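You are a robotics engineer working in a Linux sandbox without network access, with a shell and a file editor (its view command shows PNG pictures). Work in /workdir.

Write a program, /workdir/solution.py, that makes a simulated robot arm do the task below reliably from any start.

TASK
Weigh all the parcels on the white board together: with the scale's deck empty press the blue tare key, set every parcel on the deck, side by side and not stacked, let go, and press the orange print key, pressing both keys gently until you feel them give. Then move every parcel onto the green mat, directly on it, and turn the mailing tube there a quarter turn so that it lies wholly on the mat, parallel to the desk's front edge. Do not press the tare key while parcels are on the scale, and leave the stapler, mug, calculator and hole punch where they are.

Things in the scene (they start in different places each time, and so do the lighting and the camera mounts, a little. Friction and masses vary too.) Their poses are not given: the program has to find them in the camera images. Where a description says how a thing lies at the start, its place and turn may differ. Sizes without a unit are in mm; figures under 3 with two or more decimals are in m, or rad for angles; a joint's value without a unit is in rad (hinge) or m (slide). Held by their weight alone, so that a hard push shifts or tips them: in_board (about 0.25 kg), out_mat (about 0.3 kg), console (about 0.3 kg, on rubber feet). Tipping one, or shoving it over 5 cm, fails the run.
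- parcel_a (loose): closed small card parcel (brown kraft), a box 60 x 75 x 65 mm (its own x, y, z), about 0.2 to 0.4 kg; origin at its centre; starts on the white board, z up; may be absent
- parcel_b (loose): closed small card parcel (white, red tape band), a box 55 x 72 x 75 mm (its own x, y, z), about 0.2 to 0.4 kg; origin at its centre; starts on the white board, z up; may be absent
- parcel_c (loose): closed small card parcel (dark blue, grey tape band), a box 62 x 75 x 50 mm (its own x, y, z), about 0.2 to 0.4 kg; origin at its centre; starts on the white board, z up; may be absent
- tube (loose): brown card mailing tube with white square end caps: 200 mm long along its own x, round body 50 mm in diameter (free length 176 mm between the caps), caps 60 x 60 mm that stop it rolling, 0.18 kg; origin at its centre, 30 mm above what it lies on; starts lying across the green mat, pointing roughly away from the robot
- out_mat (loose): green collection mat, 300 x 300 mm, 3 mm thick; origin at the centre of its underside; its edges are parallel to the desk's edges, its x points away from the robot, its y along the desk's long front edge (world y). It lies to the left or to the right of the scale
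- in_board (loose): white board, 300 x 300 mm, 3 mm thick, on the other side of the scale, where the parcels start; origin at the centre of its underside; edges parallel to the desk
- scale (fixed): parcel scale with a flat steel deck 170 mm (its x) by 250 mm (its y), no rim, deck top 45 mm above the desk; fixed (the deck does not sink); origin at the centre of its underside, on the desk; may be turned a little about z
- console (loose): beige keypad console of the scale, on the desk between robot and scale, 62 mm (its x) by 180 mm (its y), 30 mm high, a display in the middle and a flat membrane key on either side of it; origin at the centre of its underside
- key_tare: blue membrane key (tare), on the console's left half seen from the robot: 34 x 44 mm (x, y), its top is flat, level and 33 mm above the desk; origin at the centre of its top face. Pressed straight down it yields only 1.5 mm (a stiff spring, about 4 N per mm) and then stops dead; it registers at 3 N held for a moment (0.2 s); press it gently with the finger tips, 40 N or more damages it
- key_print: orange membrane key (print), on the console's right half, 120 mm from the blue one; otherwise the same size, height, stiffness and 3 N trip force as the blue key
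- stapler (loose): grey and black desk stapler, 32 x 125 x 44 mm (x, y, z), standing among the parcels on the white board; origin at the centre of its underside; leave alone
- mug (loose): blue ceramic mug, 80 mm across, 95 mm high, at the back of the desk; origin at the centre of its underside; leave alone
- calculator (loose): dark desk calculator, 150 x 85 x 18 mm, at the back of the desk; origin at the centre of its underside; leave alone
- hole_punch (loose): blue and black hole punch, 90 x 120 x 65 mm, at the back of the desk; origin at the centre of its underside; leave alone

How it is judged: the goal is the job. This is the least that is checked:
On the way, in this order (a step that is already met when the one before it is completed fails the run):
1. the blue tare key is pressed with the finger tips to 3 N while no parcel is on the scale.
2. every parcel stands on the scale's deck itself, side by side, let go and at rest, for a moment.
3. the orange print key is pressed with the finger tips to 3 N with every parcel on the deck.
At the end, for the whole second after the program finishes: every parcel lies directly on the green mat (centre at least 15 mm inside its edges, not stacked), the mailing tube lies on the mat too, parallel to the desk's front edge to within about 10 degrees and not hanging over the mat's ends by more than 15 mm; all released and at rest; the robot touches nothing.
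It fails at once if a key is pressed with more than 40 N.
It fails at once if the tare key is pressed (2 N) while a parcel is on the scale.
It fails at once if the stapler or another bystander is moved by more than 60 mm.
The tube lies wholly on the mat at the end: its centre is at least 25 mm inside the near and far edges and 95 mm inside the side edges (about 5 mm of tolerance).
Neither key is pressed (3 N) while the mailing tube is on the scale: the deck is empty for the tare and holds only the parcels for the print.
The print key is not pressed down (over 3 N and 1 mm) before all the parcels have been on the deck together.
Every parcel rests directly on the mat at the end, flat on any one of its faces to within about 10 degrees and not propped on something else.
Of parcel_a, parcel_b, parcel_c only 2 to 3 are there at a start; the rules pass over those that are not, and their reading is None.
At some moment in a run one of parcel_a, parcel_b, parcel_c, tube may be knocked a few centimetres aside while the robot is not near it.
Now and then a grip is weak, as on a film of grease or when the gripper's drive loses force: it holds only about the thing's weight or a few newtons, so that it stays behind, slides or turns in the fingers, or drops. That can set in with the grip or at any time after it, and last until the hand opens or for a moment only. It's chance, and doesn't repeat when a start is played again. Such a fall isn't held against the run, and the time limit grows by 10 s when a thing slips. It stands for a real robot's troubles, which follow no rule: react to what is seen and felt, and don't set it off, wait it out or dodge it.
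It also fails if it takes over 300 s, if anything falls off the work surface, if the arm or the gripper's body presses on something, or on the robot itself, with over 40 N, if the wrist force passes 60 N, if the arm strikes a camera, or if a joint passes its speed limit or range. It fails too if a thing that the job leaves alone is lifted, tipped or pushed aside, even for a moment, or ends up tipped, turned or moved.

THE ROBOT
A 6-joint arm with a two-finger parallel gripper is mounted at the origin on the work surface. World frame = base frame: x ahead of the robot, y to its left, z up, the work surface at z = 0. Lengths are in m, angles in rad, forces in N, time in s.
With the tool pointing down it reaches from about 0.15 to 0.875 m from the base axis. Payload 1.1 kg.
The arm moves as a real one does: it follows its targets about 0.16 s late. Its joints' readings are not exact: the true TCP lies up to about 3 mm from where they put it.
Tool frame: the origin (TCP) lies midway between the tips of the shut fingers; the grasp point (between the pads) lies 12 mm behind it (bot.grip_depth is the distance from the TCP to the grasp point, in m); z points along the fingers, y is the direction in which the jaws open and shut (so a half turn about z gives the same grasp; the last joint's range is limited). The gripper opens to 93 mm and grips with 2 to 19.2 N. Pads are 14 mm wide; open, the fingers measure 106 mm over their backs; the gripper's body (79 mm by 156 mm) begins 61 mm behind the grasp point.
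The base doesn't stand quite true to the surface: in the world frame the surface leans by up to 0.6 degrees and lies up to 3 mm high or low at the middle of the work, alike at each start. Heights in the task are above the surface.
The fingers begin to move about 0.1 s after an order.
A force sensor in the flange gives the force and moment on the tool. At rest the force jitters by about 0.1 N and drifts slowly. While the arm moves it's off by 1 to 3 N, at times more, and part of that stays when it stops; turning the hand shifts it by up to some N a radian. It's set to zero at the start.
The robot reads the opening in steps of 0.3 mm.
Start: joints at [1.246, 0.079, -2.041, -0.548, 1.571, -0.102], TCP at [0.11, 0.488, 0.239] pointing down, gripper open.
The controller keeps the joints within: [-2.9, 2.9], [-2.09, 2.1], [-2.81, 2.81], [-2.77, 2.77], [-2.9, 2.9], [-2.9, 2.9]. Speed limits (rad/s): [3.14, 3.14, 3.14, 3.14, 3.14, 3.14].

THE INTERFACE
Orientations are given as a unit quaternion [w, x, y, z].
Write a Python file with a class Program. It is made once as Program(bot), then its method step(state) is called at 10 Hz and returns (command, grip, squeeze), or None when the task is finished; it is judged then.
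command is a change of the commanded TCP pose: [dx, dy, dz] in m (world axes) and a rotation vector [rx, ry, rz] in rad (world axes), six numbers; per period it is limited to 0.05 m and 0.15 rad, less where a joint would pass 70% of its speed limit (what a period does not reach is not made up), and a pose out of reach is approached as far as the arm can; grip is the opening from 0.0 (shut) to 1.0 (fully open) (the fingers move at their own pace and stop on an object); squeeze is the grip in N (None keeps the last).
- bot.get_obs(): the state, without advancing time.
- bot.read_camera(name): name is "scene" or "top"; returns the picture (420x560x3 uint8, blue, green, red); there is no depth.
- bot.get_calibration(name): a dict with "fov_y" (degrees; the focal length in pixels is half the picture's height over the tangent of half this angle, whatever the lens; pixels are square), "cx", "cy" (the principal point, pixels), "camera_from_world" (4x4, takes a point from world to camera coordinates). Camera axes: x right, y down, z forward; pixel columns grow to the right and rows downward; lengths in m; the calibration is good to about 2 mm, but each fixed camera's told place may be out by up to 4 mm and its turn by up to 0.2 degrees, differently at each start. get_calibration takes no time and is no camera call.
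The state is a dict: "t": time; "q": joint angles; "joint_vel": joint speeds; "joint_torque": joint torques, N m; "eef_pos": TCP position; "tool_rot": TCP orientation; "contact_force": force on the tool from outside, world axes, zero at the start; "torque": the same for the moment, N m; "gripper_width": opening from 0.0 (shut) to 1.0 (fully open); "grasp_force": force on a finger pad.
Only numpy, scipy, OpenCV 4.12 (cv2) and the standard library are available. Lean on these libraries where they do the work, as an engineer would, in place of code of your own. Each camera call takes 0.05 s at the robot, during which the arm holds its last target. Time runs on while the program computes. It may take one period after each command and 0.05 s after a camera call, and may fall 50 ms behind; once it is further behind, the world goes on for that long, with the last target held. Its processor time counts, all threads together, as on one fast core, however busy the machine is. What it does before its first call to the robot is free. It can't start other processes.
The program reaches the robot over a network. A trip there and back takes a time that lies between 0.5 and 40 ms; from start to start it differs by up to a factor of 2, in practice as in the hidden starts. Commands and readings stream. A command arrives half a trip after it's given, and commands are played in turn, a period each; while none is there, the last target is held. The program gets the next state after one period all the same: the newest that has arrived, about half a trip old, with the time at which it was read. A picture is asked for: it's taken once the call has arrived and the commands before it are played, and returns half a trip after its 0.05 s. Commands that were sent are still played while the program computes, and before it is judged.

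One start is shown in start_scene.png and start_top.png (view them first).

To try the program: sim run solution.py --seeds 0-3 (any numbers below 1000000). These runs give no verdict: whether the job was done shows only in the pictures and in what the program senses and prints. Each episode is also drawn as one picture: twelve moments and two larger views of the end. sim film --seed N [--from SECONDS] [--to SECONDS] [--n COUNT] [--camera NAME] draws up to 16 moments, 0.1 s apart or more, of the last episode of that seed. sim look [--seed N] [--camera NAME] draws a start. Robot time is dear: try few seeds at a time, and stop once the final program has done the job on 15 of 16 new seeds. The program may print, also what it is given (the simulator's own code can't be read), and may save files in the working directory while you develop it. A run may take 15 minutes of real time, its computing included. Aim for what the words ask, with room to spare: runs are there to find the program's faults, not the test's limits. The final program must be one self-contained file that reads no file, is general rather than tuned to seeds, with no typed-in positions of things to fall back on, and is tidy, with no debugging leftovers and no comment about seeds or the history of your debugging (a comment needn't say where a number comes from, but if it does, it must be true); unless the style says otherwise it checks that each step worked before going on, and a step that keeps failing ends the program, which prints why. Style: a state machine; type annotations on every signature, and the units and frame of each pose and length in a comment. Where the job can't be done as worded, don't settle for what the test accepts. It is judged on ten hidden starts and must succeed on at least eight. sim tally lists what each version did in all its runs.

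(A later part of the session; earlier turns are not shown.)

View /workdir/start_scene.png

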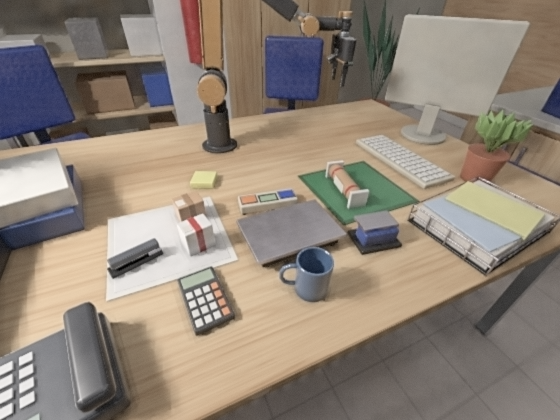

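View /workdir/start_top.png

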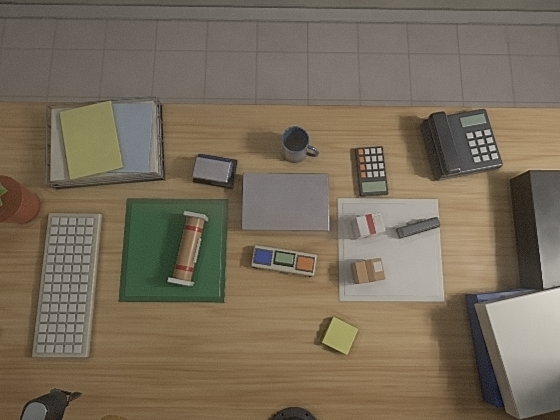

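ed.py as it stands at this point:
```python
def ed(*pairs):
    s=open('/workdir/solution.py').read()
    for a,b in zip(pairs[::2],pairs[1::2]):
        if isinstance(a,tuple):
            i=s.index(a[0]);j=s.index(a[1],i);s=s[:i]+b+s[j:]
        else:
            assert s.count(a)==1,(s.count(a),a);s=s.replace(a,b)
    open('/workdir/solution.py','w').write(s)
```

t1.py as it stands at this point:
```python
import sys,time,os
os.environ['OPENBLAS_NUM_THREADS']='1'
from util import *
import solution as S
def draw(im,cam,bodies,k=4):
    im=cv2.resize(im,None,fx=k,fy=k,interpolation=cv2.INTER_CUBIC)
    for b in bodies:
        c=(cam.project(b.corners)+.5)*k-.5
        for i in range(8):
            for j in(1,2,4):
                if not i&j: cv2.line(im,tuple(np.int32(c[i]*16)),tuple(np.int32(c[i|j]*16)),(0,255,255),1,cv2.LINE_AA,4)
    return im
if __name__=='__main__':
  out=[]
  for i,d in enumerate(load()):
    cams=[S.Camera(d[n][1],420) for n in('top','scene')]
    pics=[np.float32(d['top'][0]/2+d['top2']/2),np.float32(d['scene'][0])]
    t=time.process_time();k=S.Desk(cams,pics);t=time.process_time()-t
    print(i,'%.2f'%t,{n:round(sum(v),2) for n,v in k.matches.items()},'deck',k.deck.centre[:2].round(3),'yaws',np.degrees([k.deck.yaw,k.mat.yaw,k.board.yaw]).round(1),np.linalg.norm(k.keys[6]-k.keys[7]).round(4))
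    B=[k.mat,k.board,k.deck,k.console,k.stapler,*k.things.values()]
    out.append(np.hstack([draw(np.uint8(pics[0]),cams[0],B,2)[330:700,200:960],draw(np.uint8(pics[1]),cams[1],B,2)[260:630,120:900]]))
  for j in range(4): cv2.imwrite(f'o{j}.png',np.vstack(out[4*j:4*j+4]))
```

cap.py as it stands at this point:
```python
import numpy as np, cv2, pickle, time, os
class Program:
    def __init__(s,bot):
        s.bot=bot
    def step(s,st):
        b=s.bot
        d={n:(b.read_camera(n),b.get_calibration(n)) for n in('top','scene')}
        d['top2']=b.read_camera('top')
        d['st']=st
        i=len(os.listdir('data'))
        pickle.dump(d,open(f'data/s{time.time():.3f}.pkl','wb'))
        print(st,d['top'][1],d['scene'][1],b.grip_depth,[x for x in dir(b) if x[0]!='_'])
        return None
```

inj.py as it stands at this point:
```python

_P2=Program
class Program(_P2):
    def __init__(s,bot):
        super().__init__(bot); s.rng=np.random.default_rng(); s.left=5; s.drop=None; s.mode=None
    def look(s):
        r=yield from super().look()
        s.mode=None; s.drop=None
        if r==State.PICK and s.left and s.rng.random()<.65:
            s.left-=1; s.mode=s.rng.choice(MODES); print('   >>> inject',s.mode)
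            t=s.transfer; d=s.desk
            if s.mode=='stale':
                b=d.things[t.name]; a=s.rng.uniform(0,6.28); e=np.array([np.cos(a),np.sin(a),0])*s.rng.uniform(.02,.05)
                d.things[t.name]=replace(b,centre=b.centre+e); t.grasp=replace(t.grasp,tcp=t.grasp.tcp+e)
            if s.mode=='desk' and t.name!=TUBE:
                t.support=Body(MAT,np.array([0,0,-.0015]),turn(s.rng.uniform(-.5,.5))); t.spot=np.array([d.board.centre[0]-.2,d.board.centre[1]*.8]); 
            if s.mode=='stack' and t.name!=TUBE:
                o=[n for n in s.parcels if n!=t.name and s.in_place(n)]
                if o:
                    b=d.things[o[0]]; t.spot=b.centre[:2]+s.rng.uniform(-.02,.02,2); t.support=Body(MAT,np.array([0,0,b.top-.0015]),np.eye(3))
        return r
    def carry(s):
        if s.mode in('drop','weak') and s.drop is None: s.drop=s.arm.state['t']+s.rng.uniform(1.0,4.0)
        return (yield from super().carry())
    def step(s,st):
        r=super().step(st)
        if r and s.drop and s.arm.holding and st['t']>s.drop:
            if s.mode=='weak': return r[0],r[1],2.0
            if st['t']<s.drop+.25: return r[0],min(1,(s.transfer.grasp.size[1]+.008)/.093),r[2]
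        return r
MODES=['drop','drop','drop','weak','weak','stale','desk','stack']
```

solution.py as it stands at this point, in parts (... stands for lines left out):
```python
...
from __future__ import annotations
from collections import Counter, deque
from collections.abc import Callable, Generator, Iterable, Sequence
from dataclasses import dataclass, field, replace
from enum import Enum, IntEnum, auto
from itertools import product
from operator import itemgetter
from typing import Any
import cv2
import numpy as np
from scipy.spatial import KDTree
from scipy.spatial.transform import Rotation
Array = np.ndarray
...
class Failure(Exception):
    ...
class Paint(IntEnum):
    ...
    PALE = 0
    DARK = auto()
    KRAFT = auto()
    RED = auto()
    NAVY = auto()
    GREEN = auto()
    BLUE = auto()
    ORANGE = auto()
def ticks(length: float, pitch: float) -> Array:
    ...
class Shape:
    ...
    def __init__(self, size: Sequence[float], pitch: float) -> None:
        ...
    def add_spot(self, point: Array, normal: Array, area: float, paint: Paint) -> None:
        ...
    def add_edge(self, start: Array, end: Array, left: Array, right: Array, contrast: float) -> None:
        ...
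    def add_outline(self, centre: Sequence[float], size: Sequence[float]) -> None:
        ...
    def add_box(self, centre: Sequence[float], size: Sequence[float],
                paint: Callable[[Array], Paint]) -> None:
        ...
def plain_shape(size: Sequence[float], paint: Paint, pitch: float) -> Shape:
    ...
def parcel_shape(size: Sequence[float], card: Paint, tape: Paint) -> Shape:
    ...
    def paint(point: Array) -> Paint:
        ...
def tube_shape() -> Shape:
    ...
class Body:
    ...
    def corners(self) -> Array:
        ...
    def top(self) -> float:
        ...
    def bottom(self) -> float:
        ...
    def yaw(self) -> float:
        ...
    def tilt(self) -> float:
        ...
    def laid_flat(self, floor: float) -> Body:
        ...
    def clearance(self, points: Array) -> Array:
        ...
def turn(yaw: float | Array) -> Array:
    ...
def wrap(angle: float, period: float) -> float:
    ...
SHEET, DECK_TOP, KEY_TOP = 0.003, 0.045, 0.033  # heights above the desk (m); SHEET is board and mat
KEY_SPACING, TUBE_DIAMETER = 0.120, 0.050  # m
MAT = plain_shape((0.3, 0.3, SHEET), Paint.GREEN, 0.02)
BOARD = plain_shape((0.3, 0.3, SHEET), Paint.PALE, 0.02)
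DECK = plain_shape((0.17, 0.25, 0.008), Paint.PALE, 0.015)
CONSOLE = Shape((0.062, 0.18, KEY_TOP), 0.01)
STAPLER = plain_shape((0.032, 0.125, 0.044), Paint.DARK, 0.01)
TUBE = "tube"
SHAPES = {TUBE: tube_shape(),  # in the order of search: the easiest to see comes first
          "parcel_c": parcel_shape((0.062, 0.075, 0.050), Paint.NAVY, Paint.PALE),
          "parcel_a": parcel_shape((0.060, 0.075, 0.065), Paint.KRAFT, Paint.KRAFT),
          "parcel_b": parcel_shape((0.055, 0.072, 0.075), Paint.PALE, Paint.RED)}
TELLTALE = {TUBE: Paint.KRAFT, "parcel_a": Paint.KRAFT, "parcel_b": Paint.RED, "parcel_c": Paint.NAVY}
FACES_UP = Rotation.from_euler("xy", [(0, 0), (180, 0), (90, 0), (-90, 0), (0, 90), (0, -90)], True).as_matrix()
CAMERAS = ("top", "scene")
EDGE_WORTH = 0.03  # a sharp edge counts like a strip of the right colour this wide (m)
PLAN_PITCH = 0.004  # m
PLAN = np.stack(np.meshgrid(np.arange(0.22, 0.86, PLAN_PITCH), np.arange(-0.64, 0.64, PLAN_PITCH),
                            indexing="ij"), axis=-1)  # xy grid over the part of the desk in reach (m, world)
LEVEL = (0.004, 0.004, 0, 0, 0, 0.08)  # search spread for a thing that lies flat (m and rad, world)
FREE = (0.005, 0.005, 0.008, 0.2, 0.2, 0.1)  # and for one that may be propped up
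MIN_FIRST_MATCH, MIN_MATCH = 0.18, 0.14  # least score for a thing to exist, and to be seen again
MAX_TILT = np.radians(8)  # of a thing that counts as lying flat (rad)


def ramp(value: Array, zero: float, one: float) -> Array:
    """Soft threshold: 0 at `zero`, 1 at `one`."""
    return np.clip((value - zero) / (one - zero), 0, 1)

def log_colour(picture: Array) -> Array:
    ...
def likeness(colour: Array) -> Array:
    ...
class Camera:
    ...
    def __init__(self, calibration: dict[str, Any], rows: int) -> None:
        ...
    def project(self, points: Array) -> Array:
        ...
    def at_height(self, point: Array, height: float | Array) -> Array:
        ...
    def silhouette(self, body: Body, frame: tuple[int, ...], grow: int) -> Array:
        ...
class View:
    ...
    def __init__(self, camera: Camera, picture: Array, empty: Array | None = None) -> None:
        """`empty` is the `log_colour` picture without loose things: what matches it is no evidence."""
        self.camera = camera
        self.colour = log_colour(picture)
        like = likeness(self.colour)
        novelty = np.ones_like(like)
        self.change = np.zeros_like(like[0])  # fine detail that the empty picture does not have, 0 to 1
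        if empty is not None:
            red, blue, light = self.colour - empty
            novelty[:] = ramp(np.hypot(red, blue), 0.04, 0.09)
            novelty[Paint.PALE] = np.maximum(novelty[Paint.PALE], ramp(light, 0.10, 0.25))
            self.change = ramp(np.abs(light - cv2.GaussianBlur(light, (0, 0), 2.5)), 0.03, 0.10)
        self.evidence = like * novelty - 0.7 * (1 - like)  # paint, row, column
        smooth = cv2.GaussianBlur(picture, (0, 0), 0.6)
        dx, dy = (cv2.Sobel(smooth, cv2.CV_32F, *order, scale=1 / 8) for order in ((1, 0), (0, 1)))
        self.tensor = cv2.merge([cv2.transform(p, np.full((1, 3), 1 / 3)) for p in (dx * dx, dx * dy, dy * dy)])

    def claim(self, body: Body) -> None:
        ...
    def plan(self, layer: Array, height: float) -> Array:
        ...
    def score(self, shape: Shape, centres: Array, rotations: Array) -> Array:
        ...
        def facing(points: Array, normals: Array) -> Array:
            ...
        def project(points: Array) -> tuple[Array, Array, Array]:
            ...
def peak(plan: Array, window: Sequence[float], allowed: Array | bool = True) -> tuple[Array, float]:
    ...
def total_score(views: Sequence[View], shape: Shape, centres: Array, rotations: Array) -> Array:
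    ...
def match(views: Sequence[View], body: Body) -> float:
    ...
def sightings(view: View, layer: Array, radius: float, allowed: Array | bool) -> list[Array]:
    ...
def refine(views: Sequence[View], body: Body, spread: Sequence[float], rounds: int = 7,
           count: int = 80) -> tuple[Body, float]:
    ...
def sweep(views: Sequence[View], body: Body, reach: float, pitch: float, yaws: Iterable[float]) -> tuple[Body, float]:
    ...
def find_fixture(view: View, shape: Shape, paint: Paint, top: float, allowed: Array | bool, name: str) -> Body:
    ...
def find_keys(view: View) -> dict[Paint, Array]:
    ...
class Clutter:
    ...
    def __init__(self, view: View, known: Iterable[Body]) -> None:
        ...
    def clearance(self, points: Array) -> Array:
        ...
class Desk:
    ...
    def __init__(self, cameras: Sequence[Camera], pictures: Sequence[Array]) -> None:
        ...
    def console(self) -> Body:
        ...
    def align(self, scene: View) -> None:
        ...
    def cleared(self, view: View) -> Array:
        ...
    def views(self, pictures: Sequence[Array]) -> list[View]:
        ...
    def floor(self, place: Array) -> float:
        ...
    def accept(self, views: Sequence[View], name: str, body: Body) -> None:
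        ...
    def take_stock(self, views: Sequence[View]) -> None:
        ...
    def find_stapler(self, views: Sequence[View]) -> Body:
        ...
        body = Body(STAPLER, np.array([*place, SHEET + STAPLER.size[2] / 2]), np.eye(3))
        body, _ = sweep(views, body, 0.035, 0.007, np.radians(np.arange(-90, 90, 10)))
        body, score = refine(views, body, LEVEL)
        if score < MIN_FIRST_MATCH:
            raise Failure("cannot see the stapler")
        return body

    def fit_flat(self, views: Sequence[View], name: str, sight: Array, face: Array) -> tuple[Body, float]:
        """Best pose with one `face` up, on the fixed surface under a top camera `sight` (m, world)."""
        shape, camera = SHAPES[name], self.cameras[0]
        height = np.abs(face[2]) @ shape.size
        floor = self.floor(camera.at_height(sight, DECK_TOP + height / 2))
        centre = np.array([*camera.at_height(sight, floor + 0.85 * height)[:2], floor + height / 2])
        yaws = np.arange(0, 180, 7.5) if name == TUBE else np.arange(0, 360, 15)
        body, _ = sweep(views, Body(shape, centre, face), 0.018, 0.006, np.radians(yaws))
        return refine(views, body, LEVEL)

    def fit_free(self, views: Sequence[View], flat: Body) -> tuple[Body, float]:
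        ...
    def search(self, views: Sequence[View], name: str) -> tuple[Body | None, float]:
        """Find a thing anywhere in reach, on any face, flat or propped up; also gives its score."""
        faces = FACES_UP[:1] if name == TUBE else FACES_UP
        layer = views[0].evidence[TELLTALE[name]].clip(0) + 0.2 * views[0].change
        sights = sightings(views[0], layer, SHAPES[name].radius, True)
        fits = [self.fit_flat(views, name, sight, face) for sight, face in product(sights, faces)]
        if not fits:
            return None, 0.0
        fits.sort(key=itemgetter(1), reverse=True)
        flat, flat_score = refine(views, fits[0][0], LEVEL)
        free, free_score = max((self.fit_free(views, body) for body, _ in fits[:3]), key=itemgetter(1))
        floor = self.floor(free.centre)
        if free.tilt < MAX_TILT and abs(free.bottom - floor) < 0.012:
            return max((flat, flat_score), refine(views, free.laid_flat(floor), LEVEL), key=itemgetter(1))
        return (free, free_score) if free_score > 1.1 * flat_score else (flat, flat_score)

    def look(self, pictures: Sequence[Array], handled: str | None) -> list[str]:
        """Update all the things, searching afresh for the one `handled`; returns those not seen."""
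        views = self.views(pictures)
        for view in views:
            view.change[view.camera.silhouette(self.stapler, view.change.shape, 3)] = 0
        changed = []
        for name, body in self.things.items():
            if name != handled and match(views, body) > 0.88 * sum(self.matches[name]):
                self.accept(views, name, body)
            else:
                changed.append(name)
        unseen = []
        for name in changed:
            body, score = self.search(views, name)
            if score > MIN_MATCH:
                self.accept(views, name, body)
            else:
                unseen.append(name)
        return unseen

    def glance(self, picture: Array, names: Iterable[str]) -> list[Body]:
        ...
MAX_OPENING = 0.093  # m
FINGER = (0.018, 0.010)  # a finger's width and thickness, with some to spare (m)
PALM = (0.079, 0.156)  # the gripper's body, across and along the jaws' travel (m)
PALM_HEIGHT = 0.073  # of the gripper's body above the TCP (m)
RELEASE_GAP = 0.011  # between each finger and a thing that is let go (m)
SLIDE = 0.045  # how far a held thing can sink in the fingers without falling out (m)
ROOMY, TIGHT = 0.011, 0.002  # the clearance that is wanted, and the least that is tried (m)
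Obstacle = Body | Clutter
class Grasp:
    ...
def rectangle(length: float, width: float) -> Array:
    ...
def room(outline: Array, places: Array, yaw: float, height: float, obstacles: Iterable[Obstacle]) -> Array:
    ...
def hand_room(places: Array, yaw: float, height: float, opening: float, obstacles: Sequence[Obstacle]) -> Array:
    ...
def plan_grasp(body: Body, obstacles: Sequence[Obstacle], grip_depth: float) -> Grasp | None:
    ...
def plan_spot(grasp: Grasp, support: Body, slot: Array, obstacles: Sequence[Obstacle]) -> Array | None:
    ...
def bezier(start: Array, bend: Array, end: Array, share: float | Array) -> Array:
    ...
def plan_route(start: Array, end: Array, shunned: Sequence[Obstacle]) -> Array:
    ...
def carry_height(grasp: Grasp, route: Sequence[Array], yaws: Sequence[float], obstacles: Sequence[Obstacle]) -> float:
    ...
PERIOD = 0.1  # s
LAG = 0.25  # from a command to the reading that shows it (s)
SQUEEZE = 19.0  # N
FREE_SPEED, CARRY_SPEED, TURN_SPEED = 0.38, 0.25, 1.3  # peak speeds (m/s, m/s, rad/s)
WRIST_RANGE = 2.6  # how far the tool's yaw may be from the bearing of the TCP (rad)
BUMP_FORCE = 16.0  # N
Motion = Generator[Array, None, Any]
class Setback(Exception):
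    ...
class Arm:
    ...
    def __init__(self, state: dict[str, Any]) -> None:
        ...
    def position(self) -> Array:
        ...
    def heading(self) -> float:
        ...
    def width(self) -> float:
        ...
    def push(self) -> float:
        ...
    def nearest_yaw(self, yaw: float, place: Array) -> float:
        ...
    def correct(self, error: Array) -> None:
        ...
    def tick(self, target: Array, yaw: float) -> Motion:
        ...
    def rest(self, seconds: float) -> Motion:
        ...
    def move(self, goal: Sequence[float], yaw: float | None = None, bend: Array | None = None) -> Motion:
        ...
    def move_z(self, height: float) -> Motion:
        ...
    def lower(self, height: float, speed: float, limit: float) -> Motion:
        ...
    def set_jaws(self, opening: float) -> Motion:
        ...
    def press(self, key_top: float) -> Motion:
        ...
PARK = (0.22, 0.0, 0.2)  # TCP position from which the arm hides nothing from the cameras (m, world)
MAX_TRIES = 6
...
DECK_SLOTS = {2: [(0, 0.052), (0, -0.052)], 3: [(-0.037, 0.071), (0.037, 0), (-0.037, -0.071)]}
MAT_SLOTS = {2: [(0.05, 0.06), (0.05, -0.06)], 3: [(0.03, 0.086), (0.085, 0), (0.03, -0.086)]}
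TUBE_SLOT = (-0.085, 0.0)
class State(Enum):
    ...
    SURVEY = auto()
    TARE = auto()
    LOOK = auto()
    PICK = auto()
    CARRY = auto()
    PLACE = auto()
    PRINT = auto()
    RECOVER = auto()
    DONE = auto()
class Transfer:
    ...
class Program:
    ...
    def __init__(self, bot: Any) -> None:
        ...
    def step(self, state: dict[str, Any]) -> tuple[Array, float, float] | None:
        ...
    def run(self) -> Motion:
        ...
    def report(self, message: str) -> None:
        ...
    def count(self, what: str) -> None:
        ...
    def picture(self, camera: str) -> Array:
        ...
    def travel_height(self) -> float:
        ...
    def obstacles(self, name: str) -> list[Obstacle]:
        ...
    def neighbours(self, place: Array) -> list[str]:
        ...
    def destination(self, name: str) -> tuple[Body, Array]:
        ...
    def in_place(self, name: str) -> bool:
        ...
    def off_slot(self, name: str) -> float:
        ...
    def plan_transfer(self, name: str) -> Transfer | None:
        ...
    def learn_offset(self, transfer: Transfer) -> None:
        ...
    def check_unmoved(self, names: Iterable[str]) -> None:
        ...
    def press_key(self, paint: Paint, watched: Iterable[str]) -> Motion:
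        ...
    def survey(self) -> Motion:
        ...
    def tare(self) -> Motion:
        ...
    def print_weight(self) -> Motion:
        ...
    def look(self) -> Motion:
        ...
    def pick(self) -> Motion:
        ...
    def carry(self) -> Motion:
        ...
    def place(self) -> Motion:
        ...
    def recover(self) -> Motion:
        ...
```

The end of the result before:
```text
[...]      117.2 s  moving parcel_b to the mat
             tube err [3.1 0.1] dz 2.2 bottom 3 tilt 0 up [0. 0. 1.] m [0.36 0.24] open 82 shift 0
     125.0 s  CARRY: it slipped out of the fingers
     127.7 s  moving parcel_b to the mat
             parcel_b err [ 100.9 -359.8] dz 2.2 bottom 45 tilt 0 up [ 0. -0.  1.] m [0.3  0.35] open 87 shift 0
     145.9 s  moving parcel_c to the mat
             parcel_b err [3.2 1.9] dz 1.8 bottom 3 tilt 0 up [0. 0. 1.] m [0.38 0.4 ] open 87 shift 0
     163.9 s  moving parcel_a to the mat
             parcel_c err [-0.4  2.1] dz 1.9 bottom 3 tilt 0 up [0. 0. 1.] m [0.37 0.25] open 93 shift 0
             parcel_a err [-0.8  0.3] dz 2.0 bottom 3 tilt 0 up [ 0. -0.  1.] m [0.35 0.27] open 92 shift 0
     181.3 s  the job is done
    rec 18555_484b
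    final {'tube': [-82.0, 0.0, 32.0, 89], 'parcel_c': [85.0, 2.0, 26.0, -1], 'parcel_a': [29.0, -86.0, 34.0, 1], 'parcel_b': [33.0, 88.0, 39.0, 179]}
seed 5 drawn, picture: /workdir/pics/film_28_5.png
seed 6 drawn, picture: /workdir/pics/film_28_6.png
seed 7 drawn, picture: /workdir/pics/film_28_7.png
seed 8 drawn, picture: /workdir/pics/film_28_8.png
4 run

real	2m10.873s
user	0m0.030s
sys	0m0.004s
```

```bash
cd /workdir; python3 rp.py 00dc 4849 | grep -E '\*|tiles'
```

View /workdir/o0.png

```text
00dc 109 0.6s parcel_a  [ 0.336 -0.21   0.012] bot -44 tilt 45 [-0.6 -0.4  0.7] [0.15 0.19] *
00dc 116 0.6s parcel_a  [ 0.337 -0.214  0.021] bot -26 tilt 24 [ 0.9  0.2 -0.3] [0.21 0.13] *
4849 46 0.6s parcel_c  [ 0.266 -0.262  0.025] bot 0 tilt 0 [0. 0. 1.] [0.42 0.25] *
4849 101 0.4s parcel_a  [0.607 0.254 0.041] bot 3 tilt 0 [0. 1. 0.] [0.22 0.37] *
4849 107 0.4s parcel_a  [0.607 0.254 0.041] bot 3 tilt 0 [0. 1. 0.] [0.22 0.37] *
4849 124 0.4s parcel_a  [0.51  0.432 0.041] bot 3 tilt 0 [0. 1. 0.] [0.35 0.21] *
6 tiles
```

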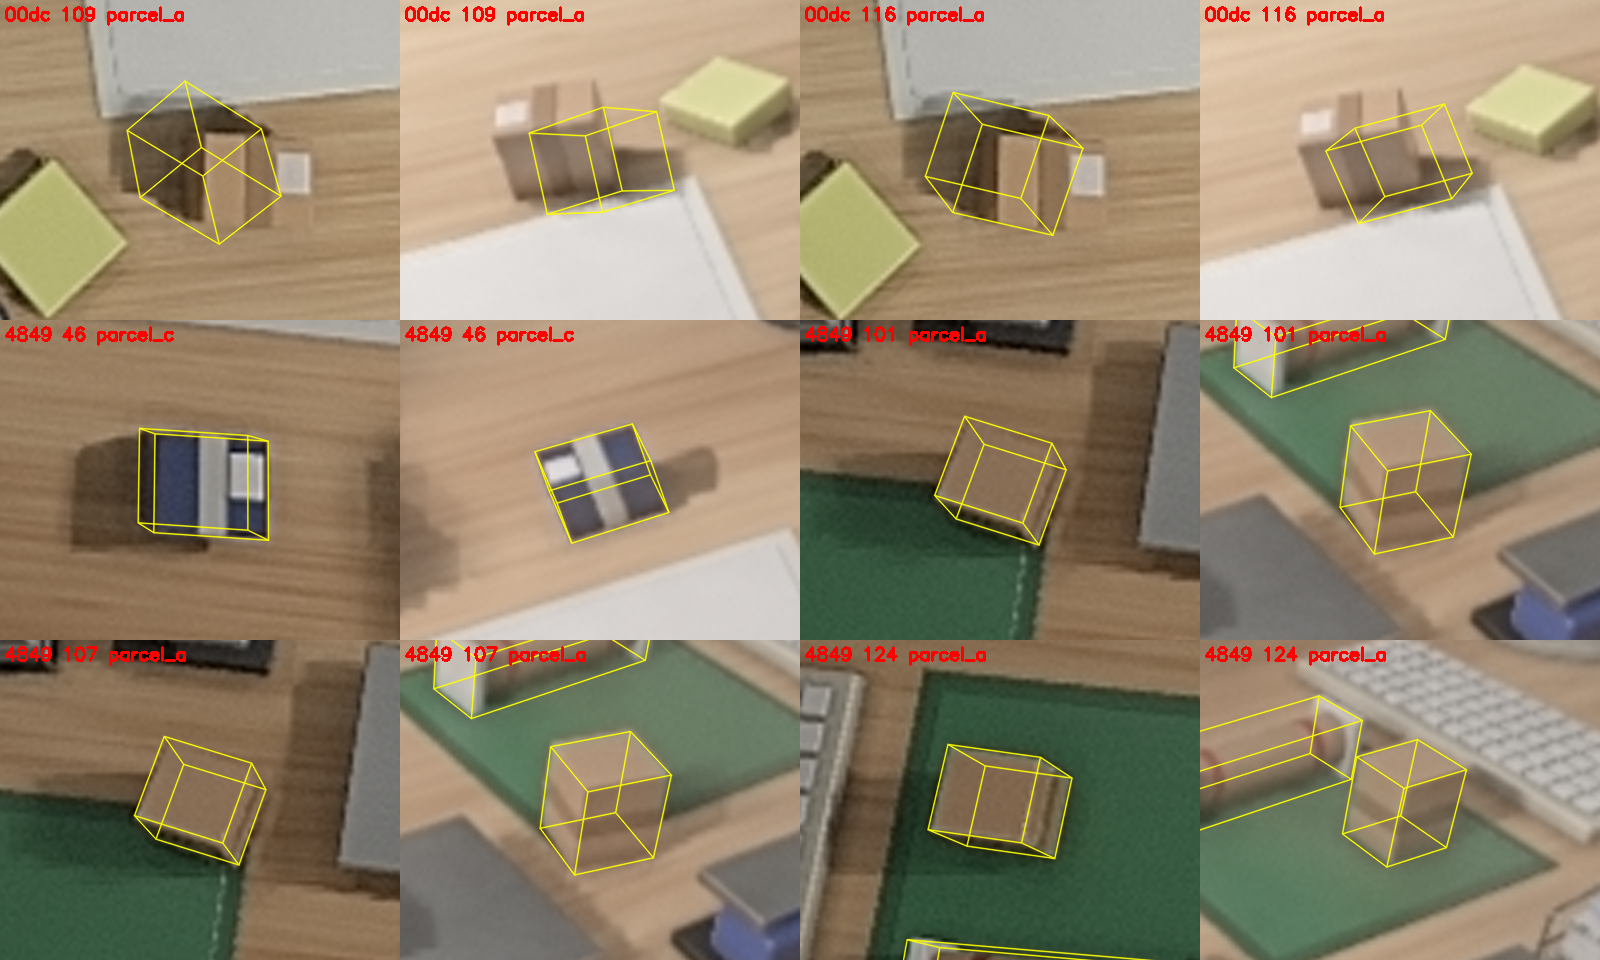

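```bash
cd /workdir; python3 - <<'E'
from ed import ed
ed('''            novelty[:] = ramp(np.hypot(red, blue), 0.04, 0.09)
''','''            novelty[:] = ramp(np.hypot(red, blue) - 0.12 * np.abs(light), 0.03, 0.08)  # shadows tint a little
''',
('    def fit_flat(','        shape, camera ='),'''    def sunken(self, body: Body) -> bool:
        """Whether a pose is impossible because it reaches well into the desk or the scale."""
        points = np.vstack([body.corners, (body.corners + body.centre) / 2])
        in_scale = (self.deck.clearance(points[:, :2]) < -0.01) & (points[:, 2] < DECK_TOP - 0.01)
        return body.bottom < -0.008 or bool(in_scale.any())

    def fit_flat(self, views: Sequence[View], name: str, sight: Array, face: Array,
                 reach: float = 0.018) -> tuple[Body, float]:
        """Best pose with one `face` up on a fixed surface, within `reach` (m) of a `sight` (m, world)."""
''',
'face), 0.018, 0.006,','face), reach, 0.006,',
('        fits = [self.fit_flat(views, name, sight, face) for sight, face','    def look(self, pictures'),'''        best, best_score = None, 0.0
        for reach in (0.018, 0.048):
            flats = sorted((self.fit_flat(views, name, sight, face, reach) for sight, face in product(sights, faces)),
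                           key=itemgetter(1), reverse=True)[:3]
            fits = [refine(views, body, LEVEL) for body, _ in flats]
            for free, score in (self.fit_free(views, body) for body, _ in flats):
                floor = self.floor(free.centre)
                lies_flat = free.tilt < MAX_TILT and abs(free.bottom - floor) < 0.012
                fits.append(refine(views, free.laid_flat(floor), LEVEL) if lies_flat else (free, 0.9 * score))
            for body, score in fits:
                if score > best_score and not self.sunken(body):
                    best, best_score = body, score
            if best_score > GOOD_MATCH:
                break
        return best, best_score

''',
'''MAX_TILT =''','''GOOD_MATCH = 0.45  # score above which no wider search is made
MAX_TILT =''')
E
python3 t1.py | cut -c1-90;  python3 rp.py $(ls rec | grep -v 0_a | sed 's/.*_//;s/.pkl//') > rp.txt;  grep -E '\*|tiles' rp.txt; awk '{print $3}' rp.txt | sort | uniq -c
```

View /workdir/o0.png

```text
0 0.58 {'tube': 0.57, 'parcel_c': 0.72, 'parcel_a': 0.62, 'parcel_b': 0.49} deck [ 0.618 -
1 0.47 {'tube': 0.58, 'parcel_c': 0.67, 'parcel_a': 0.59, 'parcel_b': 0.41} deck [0.637 0.
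2 0.41 {'tube': 0.58, 'parcel_c': 0.75, 'parcel_b': 0.34} deck [0.635 0.05 ] yaws [-0.4 -0
3 0.36 {'tube': 0.62, 'parcel_c': 0.73, 'parcel_a': 0.76, 'parcel_b': 0.4} deck [0.592 0.0
4 0.33 {'tube': 0.59, 'parcel_c': 0.69, 'parcel_a': 0.75} deck [0.647 0.011] yaws [ 0.5 -0
5 0.37 {'tube': 0.56, 'parcel_c': 0.7, 'parcel_a': 0.62, 'parcel_b': 0.4} deck [0.606 0.04
6 0.37 {'tube': 0.66, 'parcel_c': 0.76, 'parcel_a': 0.76, 'parcel_b': 0.34} deck [0.622 0.
7 0.33 {'tube': 0.63, 'parcel_c': 0.72, 'parcel_a': 0.78} deck [0.653 0.026] yaws [-1.4  0
8 0.36 {'tube': 0.59, 'parcel_c': 0.54, 'parcel_a': 0.8, 'parcel_b': 0.41} deck [0.646 0.0
9 0.32 {'tube': 0.59, 'parcel_c': 0.78, 'parcel_a': 0.69} deck [0.59 0.06] yaws [-0.6 -0.2
10 0.36 {'tube': 0.62, 'parcel_c': 0.56, 'parcel_a': 0.7, 'parcel_b': 0.3} deck [0.612 0.0
11 0.38 {'tube': 0.53, 'parcel_c': 0.8, 'parcel_b': 0.41} deck [0.605 0.062] yaws [-3.2  0
12 0.38 {'tube': 0.58, 'parcel_c': 0.65, 'parcel_a': 0.75, 'parcel_b': 0.37} deck [0.656 0
13 0.32 {'tube': 0.63, 'parcel_c': 0.75, 'parcel_a': 0.69} deck [0.638 0.057] yaws [-0.9  
14 0.36 {'tube': 0.56, 'parcel_c': 0.61, 'parcel_a': 0.65, 'parcel_b': 0.45} deck [0.623 0
15 0.37 {'tube': 0.54, 'parcel_c': 0.63, 'parcel_a': 0.67, 'parcel_b': 0.5} deck [ 0.603 -
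4572 65 0.6s parcel_a  [0.512 0.082 0.057] bot 11 tilt 38 [-0.6  0.1 -0.8] [0.26 0.26] *
4572 82 0.5s parcel_a  [0.604 0.036 0.075] bot 45 tilt 0 [ 1. -0. -0.] [0.33 0.2 ] *
4572 163 0.5s parcel_a  [ 0.487 -0.209  0.033] bot 3 tilt 0 [ 1.  0. -0.] [0.37 0.31] *
00dc 109 2.3s parcel_a  [ 0.321 -0.236  0.032] bot 0 tilt 0 [0. 0. 1.] [0.18 0.21] *
00dc 116 1.7s parcel_a  [ 0.322 -0.237  0.032] bot -0 tilt 0 [0. 0. 1.] [0.19 0.21] *
4849 46 0.6s parcel_c  [ 0.266 -0.262  0.025] bot 0 tilt 0 [0. 0. 1.] [0.42 0.25] *
4849 101 0.5s parcel_a  [0.607 0.254 0.041] bot 3 tilt 0 [0. 1. 0.] [0.23 0.35] *
4849 107 0.4s parcel_a  [0.607 0.254 0.041] bot 3 tilt 0 [0. 1. 0.] [0.23 0.35] *
4849 124 0.4s parcel_a  [0.51  0.432 0.041] bot 3 tilt 0 [0. 1. 0.] [0.35 0.2 ] *
484b 29 0.6s parcel_b  [ 0.323 -0.228  0.038] bot -0 tilt 0 [ 0. -0.  1.] [0.25 0.38] *
484b 34 0.5s parcel_b  [ 0.322 -0.228  0.038] bot -0 tilt 0 [-0. -0.  1.] [0.25 0.38] *
c9c0 51 1.1s parcel_b  [ 0.43  -0.216  0.041] bot 3 tilt 0 [ 0.  0. -1.] [0.15 0.22] *
12 tiles
      1 
      4 0.2s
     20 0.4s
     20 0.5s
     13 0.6s
      2 0.7s
      2 0.8s
      4 0.9s
      2 1.1s
      1 1.7s
      1 2.3s
```

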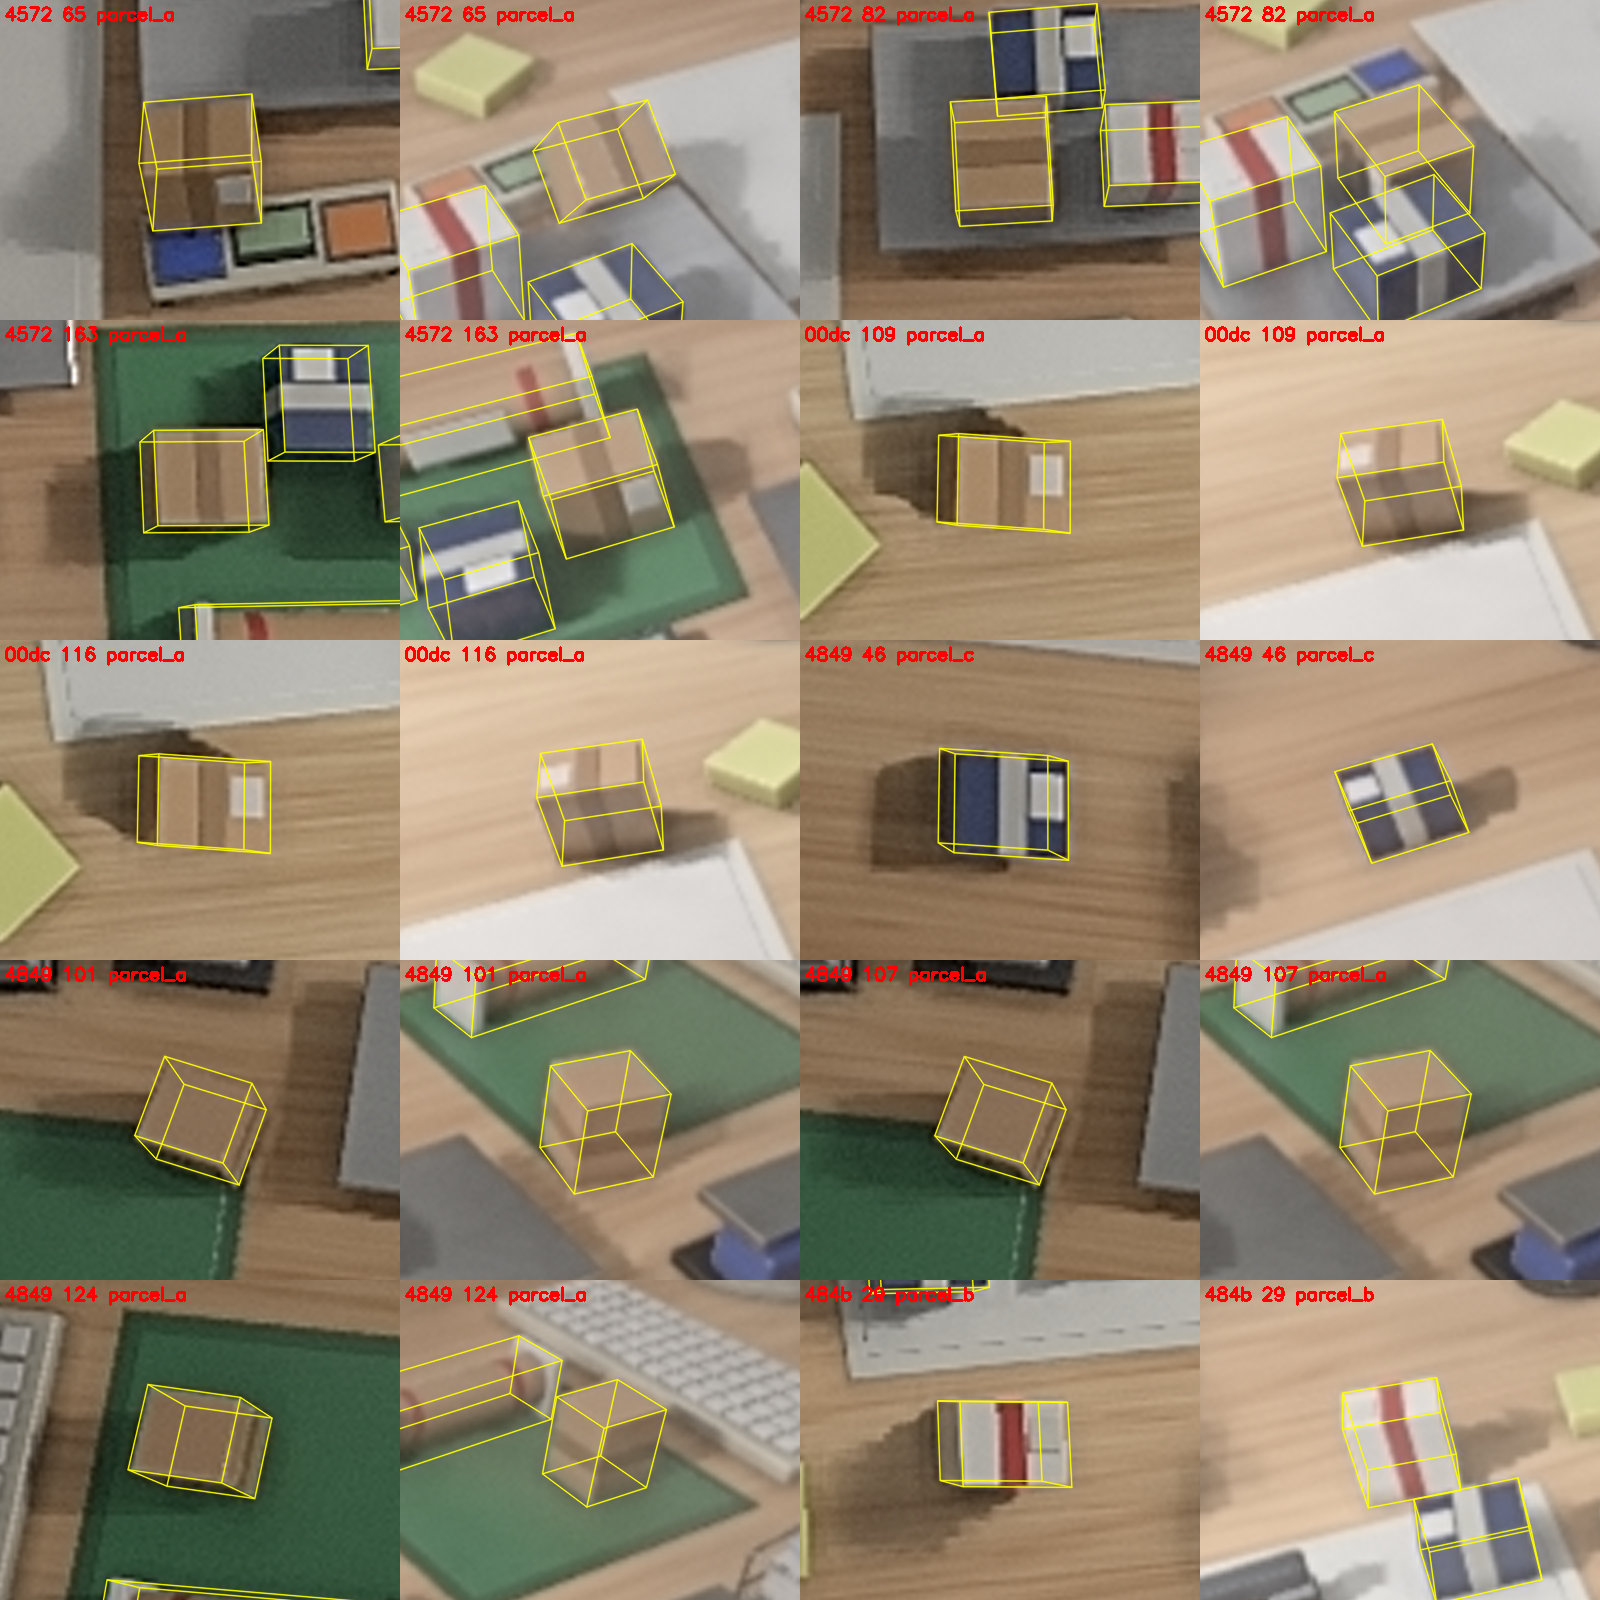

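```bash
cd /workdir; python3 - <<'E'
s=open('inj.py').read()
s=s.replace("""        return r
    def carry""","""            if s.mode=='edge' and t.name!=TUBE:
                side=d.mat_side*(1 if s.weighed else -1)
                t.spot=d.deck.centre[:2]+[s.rng.uniform(-.06,.0),side*s.rng.uniform(.135,.15)]; t.support=Body(MAT,np.array([0,0,.0435]),turn(s.rng.uniform(-.3,.3)))
        return r
    def carry""").replace("MODES=['drop','drop','drop','weak','weak','stale','desk','stack']","MODES=['edge','edge','stack']").replace("s.rng.random()<.65","s.rng.random()<.7 and s.transfer.name!=TUBE").replace("s.left=5","s.left=6")
s=s.replace("print('   >>> inject',s.mode)","s.mode=s.mode if any(s.in_place(n) for n in s.parcels if n!=s.transfer.name) else 'edge'; print('   >>> inject',s.mode)")
open('inj2.py','w').write(s)
E
python3 dev.py inj2.py; sim run run.py --seeds 9-12 | grep -v 'key z'; sim run cap.py --seeds 100-139 | grep -c ran; cat > t2.py <<'E'
from t1 import *
S.MIN_FIRST_MATCH=0.18
orig=S.Desk.fit_flat
for i,d in enumerate(load()):
    sc={}
    def ff(self,v,n,*a):
        r=orig(self,v,n,*a);sc[n]=max(sc.get(n,-9),round(r[1],2));return r
    S.Desk.fit_flat=ff
    cams=[S.Camera(d[n][1],420) for n in('top','scene')]
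    pics=[np.float32(d['top'][0]/2+d['top2']/2),np.float32(d['scene'][0])]
    k=S.Desk(cams,pics)
    g=[S.plan_grasp(b,[k.stapler,k.clutter,k.console,k.deck]+[o for o in k.things.values() if o is not b],.0115) for b in k.things.values()]
    print(i,[sc.get(n) for n in S.SHAPES],np.degrees([k.deck.yaw,k.mat.yaw,k.board.yaw,k.console.yaw,k.stapler.yaw]).round(0),(k.deck.centre-k.console.centre)[:2].round(3),round(abs(k.deck.centre-k.board.centre)[1],3),[(round(x.size[1]*1e3),round(x.opening*1e3),round(x.shift*1e3)) if x else None for x in g])
    if i>=16:
        im=draw(np.uint8(pics[0]),cams[0],[k.mat,k.board,k.deck,k.console,k.stapler,*k.things.values()],1)
        p=cams[0].project(np.c_[k.clutter.points.data,np.full(k.clutter.points.n,.035)]).astype(int)[::7];im[p[:,1].clip(0,419),p[:,0].clip(0,559)]=(255,0,255)
        globals().setdefault('out',[]).append(im[150:350,100:480])
for j in range(2): cv2.imwrite(f'o{j}.png',np.vstack([np.hstack(out[20*j+4*r:20*j+4*r+4]) for r in range(5)]))
E
python3 t2.py
```

```text
seed 9: ran (114.02 s, 4.03 s of it while the program computed)
  peaks (forces smoothed over 0.04 s; joint_speed as a share of its limit): {'wrist_N': 6.75, 'joint_speed': 0.59}
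  printed:
       0.1 s  found parcel_c, parcel_a and the tube
      11.4 s  pressed the tare key
      12.6 s  moving parcel_c to the deck
       >>> inject edge
      28.5 s  moving parcel_c to the deck
             parcel_c err [21.1 55.5] dz 0.2 bottom 3 tilt 0 up [0. 1. 0.] m [0.38 0.34] open 93 shift -0
       >>> inject edge
      45.8 s  moving parcel_c to the deck
             parcel_c err [-0.3 71.1] dz 0.3 bottom 3 tilt 0 up [1. 0. 0.] m [0.32 0.37] open 82 shift 0
       >>> inject edge
      62.8 s  moving parcel_c to the deck
             parcel_c err [14.8 60.8] dz -2.1 bottom 3 tilt 0 up [0. 1. 0.] m [0.34 0.37] open 82 shift -0
       >>> inject edge
      79.3 s  moving parcel_c to the deck
             parcel_c err [ 3.6 82.7] dz 0.4 bottom 3 tilt 0 up [1. 0. 0.] m [0.31 0.35] open 82 shift -0
       >>> inject edge
      95.3 s  moving parcel_c to the deck
             parcel_c err [11.6 72.7] dz 4.9 bottom 3 tilt 0 up [ 0. -1.  0.] m [0.33 0.34] open 82 shift -0
       >>> inject edge
     111.8 s  giving up: moving parcel_c to the deck keeps failing
    rec 18783_df20
    final {'tube': [-44.0, 83.0, 32.0, 164], 'parcel_c': [87.0, 538.0, 32.0, -95], 'parcel_a': [15.0, 719.0, 34.0, 13]}
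seed 10: ran (241.12 s, 11.62 s of it while the program computed)
  peaks (forces smoothed over 0.04 s; joint_speed as a share of its limit): {'wrist_N': 8.9, 'joint_speed': 0.51}
  printed:
       0.1 s  found parcel_a, parcel_b, parcel_c and the tube
      11.6 s  pressed the tare key
      12.8 s  moving parcel_a to the deck
       >>> inject edge
      28.4 s  moving parcel_a to the deck
             parcel_a err [ 15.1 -61.6] dz 0.7 bottom 3 tilt 0 up [0. 1. 0.] m [0.27 0.36] open 92 shift 0
      45.8 s  moving parcel_b to the deck
             parcel_a err [ 2.5 -1.2] dz 2.0 bottom 45 tilt 0 up [0. 1. 0.] m [0.27 0.33] open 92 shift 0
       >>> inject edge
      61.6 s  moving parcel_b to the deck
             parcel_b err [  1.3 -76.2] dz 1.2 bottom 3 tilt 0 up [ 0.  1. -0.] m [0.11 0.18] open 87 shift 0
       >>> inject edge
      71.3 s  CARRY: it slipped out of the fingers
      74.1 s  moving parcel_b to the deck
             parcel_b err [-53.2 -73.2] dz 1.2 bottom 3 tilt 0 up [-0.  1.  0.] m [0.12 0.18] open 87 shift 0
       >>> inject edge
      91.7 s  moving parcel_b to the deck
             parcel_b err [  5.  -59.9] dz 1.0 bottom 3 tilt 0 up [0. 0. 1.] m [0.17 0.24] open 87 shift -0
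     109.2 s  moving parcel_c to the deck
             parcel_b err [-0.5  1.1] dz 1.6 bottom 45 tilt 0 up [-0.  0. -1.] m [0.28 0.36] open 87 shift -0
             parcel_c err [-1.   1.2] dz 2.4 bottom 45 tilt 0 up [ 0. -0.  1.] m [0.35 0.2 ] open 93 shift 0
     138.1 s  pressed the print key
     139.3 s  moving tube to the mat
     155.6 s  moving parcel_a to the mat
             tube err [2.1 1.6] dz 1.1 bottom 3 tilt 0 up [-0. -0.  1.] m [0.33 0.26] open 82 shift -0
     173.6 s  moving parcel_b to the mat
             parcel_a err [ 2.3 -4.4] dz 1.9 bottom 3 tilt 0 up [-0. -1.  0.] m [0.32 0.2 ] open 92 shift -0
       >>> inject stack
     190.4 s  moving parcel_b to the mat
             parcel_b err [ 0.4 -1.1] dz 2.0 bottom 80 tilt 1 up [ 0. -0.  1.] m [0.29 0.28] open 87 shift -0
       >>> inject stack
     205.8 s  moving parcel_b to the mat
             parcel_b err [0.6 0.4] dz 3.0 bottom 81 tilt 1 up [-0. -0. -1.] m [0.27 0.3 ] open 87 shift -0
     222.5 s  moving parcel_c to the mat
             parcel_b err [-0.1  1.8] dz 3.3 bottom 3 tilt 0 up [0. 0. 1.] m [0.34 0.38] open 87 shift 0
             parcel_c err [-1.4 -1.3] dz 1.8 bottom 3 tilt 0 up [0. 0. 1.] m [0.33 0.28] open 93 shift -0
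     239.2 s  the job is done
    rec 18783_2054
    final {'tube': [-83.0, 2.0, 32.0, 90], 'parcel_c': [28.0, -88.0, 26.0, 1], 'parcel_a': [32.0, 86.0, 39.0, 4], 'parcel_b': [85.0, 1.0, 39.0, -2]}
seed 11: ran (125.92 s, 21.29 s of it while the program computed)
  peaks (forces smoothed over 0.04 s; joint_speed as a share of its limit): {'wrist_N': 7.01, 'joint_speed': 0.58}
  printed:
       0.1 s  found parcel_a, parcel_c and the tube
      11.4 s  pressed the tare key
      12.8 s  moving parcel_a to the deck
       >>> inject edge
      29.3 s  moving parcel_a to the deck
             parcel_a err [12.8 63.2] dz 0.4 bottom 3 tilt 0 up [0. 1. 0.] m [0.3 0.4] open 92 shift -0
       >>> inject edge
      47.4 s  moving parcel_a to the deck
             parcel_a err [ 3.6 49.6] dz 0.7 bottom 3 tilt 0 up [1. 0. 0.] m [0.36 0.42] open 92 shift 0
      64.8 s  moving parcel_c to the deck
             parcel_a err [-3.8 -0.2] dz 0.1 bottom 45 tilt 0 up [1. 0. 0.] m [0.31 0.38] open 93 shift 0
       >>> inject stack
      82.5 s  moving parcel_a to the deck
             parcel_c err [-2.1  0.3] dz -0.1 bottom 103 tilt 2 up [-0. -0.  1.] m [0.41 0.3 ] open 93 shift -0
       >>> inject edge
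      93.2 s  PICK: the fingers did not close on the thing as expected
      96.2 s  LOOK: cannot see parcel_a
     100.5 s  LOOK: cannot see parcel_a
     105.3 s  LOOK: cannot see parcel_a
     109.7 s  LOOK: cannot see parcel_a
     113.5 s  LOOK: cannot see parcel_a
     117.5 s  LOOK: cannot see parcel_a
     122.0 s  LOOK: cannot see parcel_a
     122.0 s  giving up: LOOK (cannot see parcel_a) keeps failing
    rec 18783_2b0d
    final {'tube': [24.0, 30.0, 32.0, 19], 'parcel_c': [130.0, 275.0, 128.0, 1], 'parcel_a': [-312.0, 320.0, 151.0, -22]}
seed 12: ran (110.57 s, 4.96 s of it while the program computed)
  peaks (forces smoothed over 0.04 s; joint_speed as a share of its limit): {'wrist_N': 8.17, 'joint_speed': 0.61}
  printed:
       0.1 s  found parcel_b, parcel_c and the tube
      11.3 s  pressed the tare key
      12.5 s  moving parcel_b to the deck
       >>> inject edge
      31.2 s  moving parcel_b to the deck
             parcel_b err [114.9  90. ] dz 1.0 bottom -3 tilt 26 up [-0.4  0.9  0. ] m [0.43 0.19] open 87 shift -0
       >>> inject edge
      49.8 s  moving parcel_b to the deck
             parcel_b err [79.3 30.2] dz 0.3 bottom -0 tilt 0 up [ 0. -0.  1.] m [0.38 0.28] open 93 shift -18
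       >>> inject edge
      57.2 s  CARRY: it slipped out of the fingers
      60.5 s  moving parcel_b to the deck
             parcel_b err [102.3  34.4] dz 0.3 bottom 0 tilt 0 up [0. 0. 1.] m [0.39 0.28] open 87 shift 0
       >>> inject edge
      77.0 s  moving parcel_b to the deck
             parcel_b err [ 1.8 -1.7] dz 2.1 bottom 47 tilt 0 up [-0. -0. -1.] m [0.29 0.28] open 87 shift -0
       >>> inject edge
      92.7 s  moving parcel_b to the deck
             parcel_b err [ 2.7 -0.2] dz 2.6 bottom 46 tilt 1 up [-0. -0.  1.] m [0.29 0.29] open 87 shift 0
       >>> inject edge
     108.3 s  giving up: moving parcel_b to the deck keeps failing
    rec 18783_d326
    final {'tube': [-32.0, 24.0, 32.0, 20], 'parcel_c': [99.0, 715.0, 26.0, 7], 'parcel_b': [104.0, 472.0, 83.0, -7]}
seed 9 drawn, picture: /workdir/pics/film_32_9.png
seed 10 drawn, picture: /workdir/pics/film_32_10.png
seed 11 drawn, picture: /workdir/pics/film_32_11.png
seed 12 drawn, picture: /workdir/pics/film_32_12.png
4 run
40
0 [0.57, 0.72, 0.62, 0.49] [  1.  -0.   0.  -0. -15.] [ 0.164 -0.047] 0.315 [(50, 82, 0), (62, 93, 0), (60, 92, 0), (55, 87, 0)]
1 [0.58, 0.67, 0.59, 0.41] [ 1. -0. -1.  5.  8.] [ 0.173 -0.032] 0.305 [(50, 82, 0), (62, 93, 0), (60, 92, 0), (55, 87, 0)]
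2 [0.58, 0.75, 0.02, 0.34] [ -0.  -0.  -0.  -2. -13.] [ 0.163 -0.   ] 0.311 [(50, 82, 0), (62, 93, 0), (55, 87, 0)]
3 [0.62, 0.73, 0.76, 0.4] [-1. -0.  0.  5. -6.] [0.161 0.011] 0.324 [(50, 82, 0), (62, 93, 0), (60, 92, 0), (55, 87, 0)]
4 [0.59, 0.69, 0.75, None] [ 1. -0. -0.  9. 10.] [ 0.16  -0.006] 0.307 [(50, 82, 0), (62, 93, 0), (60, 92, 0)]
5 [0.56, 0.7, 0.62, 0.4] [ 2. -0. -0. 11.  2.] [0.162 0.014] 0.302 [(50, 82, 0), (62, 93, 0), (60, 92, 0), (55, 87, 0)]
6 [0.66, 0.76, 0.76, 0.34] [-2.  0. -0.  8.  6.] [0.16  0.049] 0.306 [(50, 82, 0), (62, 93, 0), (60, 92, 0), (55, 87, 0)]
7 [0.63, 0.72, 0.78, None] [-1.  0. -0.  0.  1.] [0.17  0.028] 0.32 [(50, 82, 0), (62, 93, 0), (60, 92, 0)]
8 [0.59, 0.54, 0.8, 0.41] [-2. -0. -0.  7.  5.] [0.166 0.017] 0.292 [(50, 82, 0), (62, 93, 0), (60, 92, 0), (55, 87, 0)]
9 [0.59, 0.78, 0.69, None] [ -1.  -0.   0.   2. -22.] [0.165 0.038] 0.311 [(50, 82, 0), (62, 93, 0), (60, 92, 0)]
10 [0.62, 0.56, 0.7, 0.3] [  1.  -0.  -0.   7. -15.] [ 0.171 -0.01 ] 0.306 [(50, 82, 0), (62, 93, 0), (60, 92, 0), (55, 87, 0)]
11 [0.53, 0.8, 0.0, 0.41] [-3.  0.  0. -2. 13.] [0.16  0.045] 0.309 [(50, 82, 0), (62, 93, 0), (55, 87, 0)]
12 [0.58, 0.65, 0.75, 0.37] [ -2.   0.  -0.   7. -13.] [0.158 0.048] 0.328 [(50, 82, 0), (62, 93, 0), (60, 92, 0), (55, 87, 0)]
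13 [0.63, 0.75, 0.69, None] [-1.  0.  1. -8. -2.] [ 0.161 -0.004] 0.3 [(50, 82, 0), (62, 93, 0), (60, 92, 0)]
14 [0.56, 0.61, 0.65, 0.45] [-0.  0. -0.  9. -6.] [0.156 0.049] 0.31 [(50, 82, 0), (62, 93, 0), (60, 92, 0), (55, 87, 0)]
15 [0.54, 0.63, 0.67, 0.5] [  2.  -0.   0. -11. -11.] [ 0.16  -0.005] 0.315 [(50, 82, 0), (62, 93, 0), (60, 92, 0), (55, 87, 0)]
16 [0.59, 0.7, 0.65, 0.39] [-2.  0. -0. 10.  2.] [ 0.168 -0.014] 0.301 [(50, 82, 0), (62, 93, 0), (60, 92, 0), (55, 87, 0)]
17 [0.56, 0.7, 0.67, 0.46] [ -3.  -0.  -0.   1. -11.] [ 0.157 -0.029] 0.316 [(50, 82, 0), (62, 93, 0), (60, 92, 0), (55, 87, 0)]
18 [0.67, 0.34, 0.78, 0.3] [ -1.   0.  -0.  -1. -18.] [0.168 0.004] 0.32 [(50, 82, 0), (62, 93, 0), (60, 92, 0), (55, 87, 0)]
19 [0.61, 0.62, 0.65, 0.36] [ 3. -0.  0.  2.  6.] [ 0.171 -0.007] 0.306 [(50, 82, 0), (62, 93, 0), (60, 92, 0), (55, 87, 0)]
20 [0.6, 0.75, -0.01, 0.37] [-2.  0.  0. -6. 17.] [ 0.163 -0.02 ] 0.31 [(50, 82, 0), (62, 93, 0), (55, 87, 0)]
21 [0.67, 0.81, 0.68, 0.41] [-1. -0. -0. -7.  7.] [0.159 0.032] 0.306 [(50, 82, 0), (62, 93, 0), (60, 92, 0), (55, 87, 0)]
22 [0.57, 0.74, 0.68, 0.34] [ 0. -0. -0. -4. -5.] [0.163 0.03 ] 0.315 [(50, 82, 0), (62, 93, 0), (60, 92, 0), (55, 87, 0)]
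23 [0.57, None, 0.75, 0.37] [ 1. -0. -0. -5. -4.] [ 0.165 -0.046] 0.303 [(50, 82, 0), (60, 92, 0), (55, 87, 0)]
24 [0.56, 0.81, 0.71, 0.44] [ 0. -0.  0. 11. 15.] [0.17  0.006] 0.313 [(50, 82, 0), (62, 93, 0), (60, 92, 0), (55, 87, 0)]
25 [0.62, 0.81, 0.65, None] [ 0.  0.  1.  0. -8.] [0.17  0.029] 0.319 [(50, 82, 0), (62, 93, 0), (60, 92, 0)]
26 [0.6, None, 0.74, 0.38] [ 3.  0. -0.  6. -8.] [ 0.167 -0.015] 0.308 [(50, 82, 0), (60, 92, 0), (55, 87, 0)]
27 [0.64, 0.67, 0.83, 0.44] [-1. -0. -1. -3. 18.] [0.169 0.03 ] 0.297 [(50, 82, 0), (62, 93, 0), (60, 92, 0), (55, 87, 0)]
28 [0.6, 0.76, 0.0, 0.4] [-2.  0.  1. 11.  8.] [ 0.159 -0.047] 0.322 [(50, 82, 0), (62, 93, 0), (55, 87, 0)]
29 [0.61, 0.76, 0.76, 0.4] [ 1. -0.  0. -8.  1.] [0.161 0.03 ] 0.321 [(50, 82, 0), (62, 93, 0), (60, 92, 0), (55, 87, 0)]
30 [0.63, 0.76, 0.64, 0.47] [-0.  0.  0. -5. 10.] [0.161 0.007] 0.315 [(50, 82, 0), (62, 93, 0), (60, 92, 0), (55, 87, 0)]
Traceback (most recent call last):
  File "/workdir/t2.py", line 11, in <module>
    k=S.Desk(cams,pics)
  File "/workdir/solution.py", line 469, in __init__
    self.keys = find_keys(top)
                ~~~~~~~~~^^^^^
  File "/workdir/solution.py", line 438, in find_keys
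    raise Failure(f"cannot see the {paint.name.lower()} key")
solution.Failure: cannot see the blue key
```

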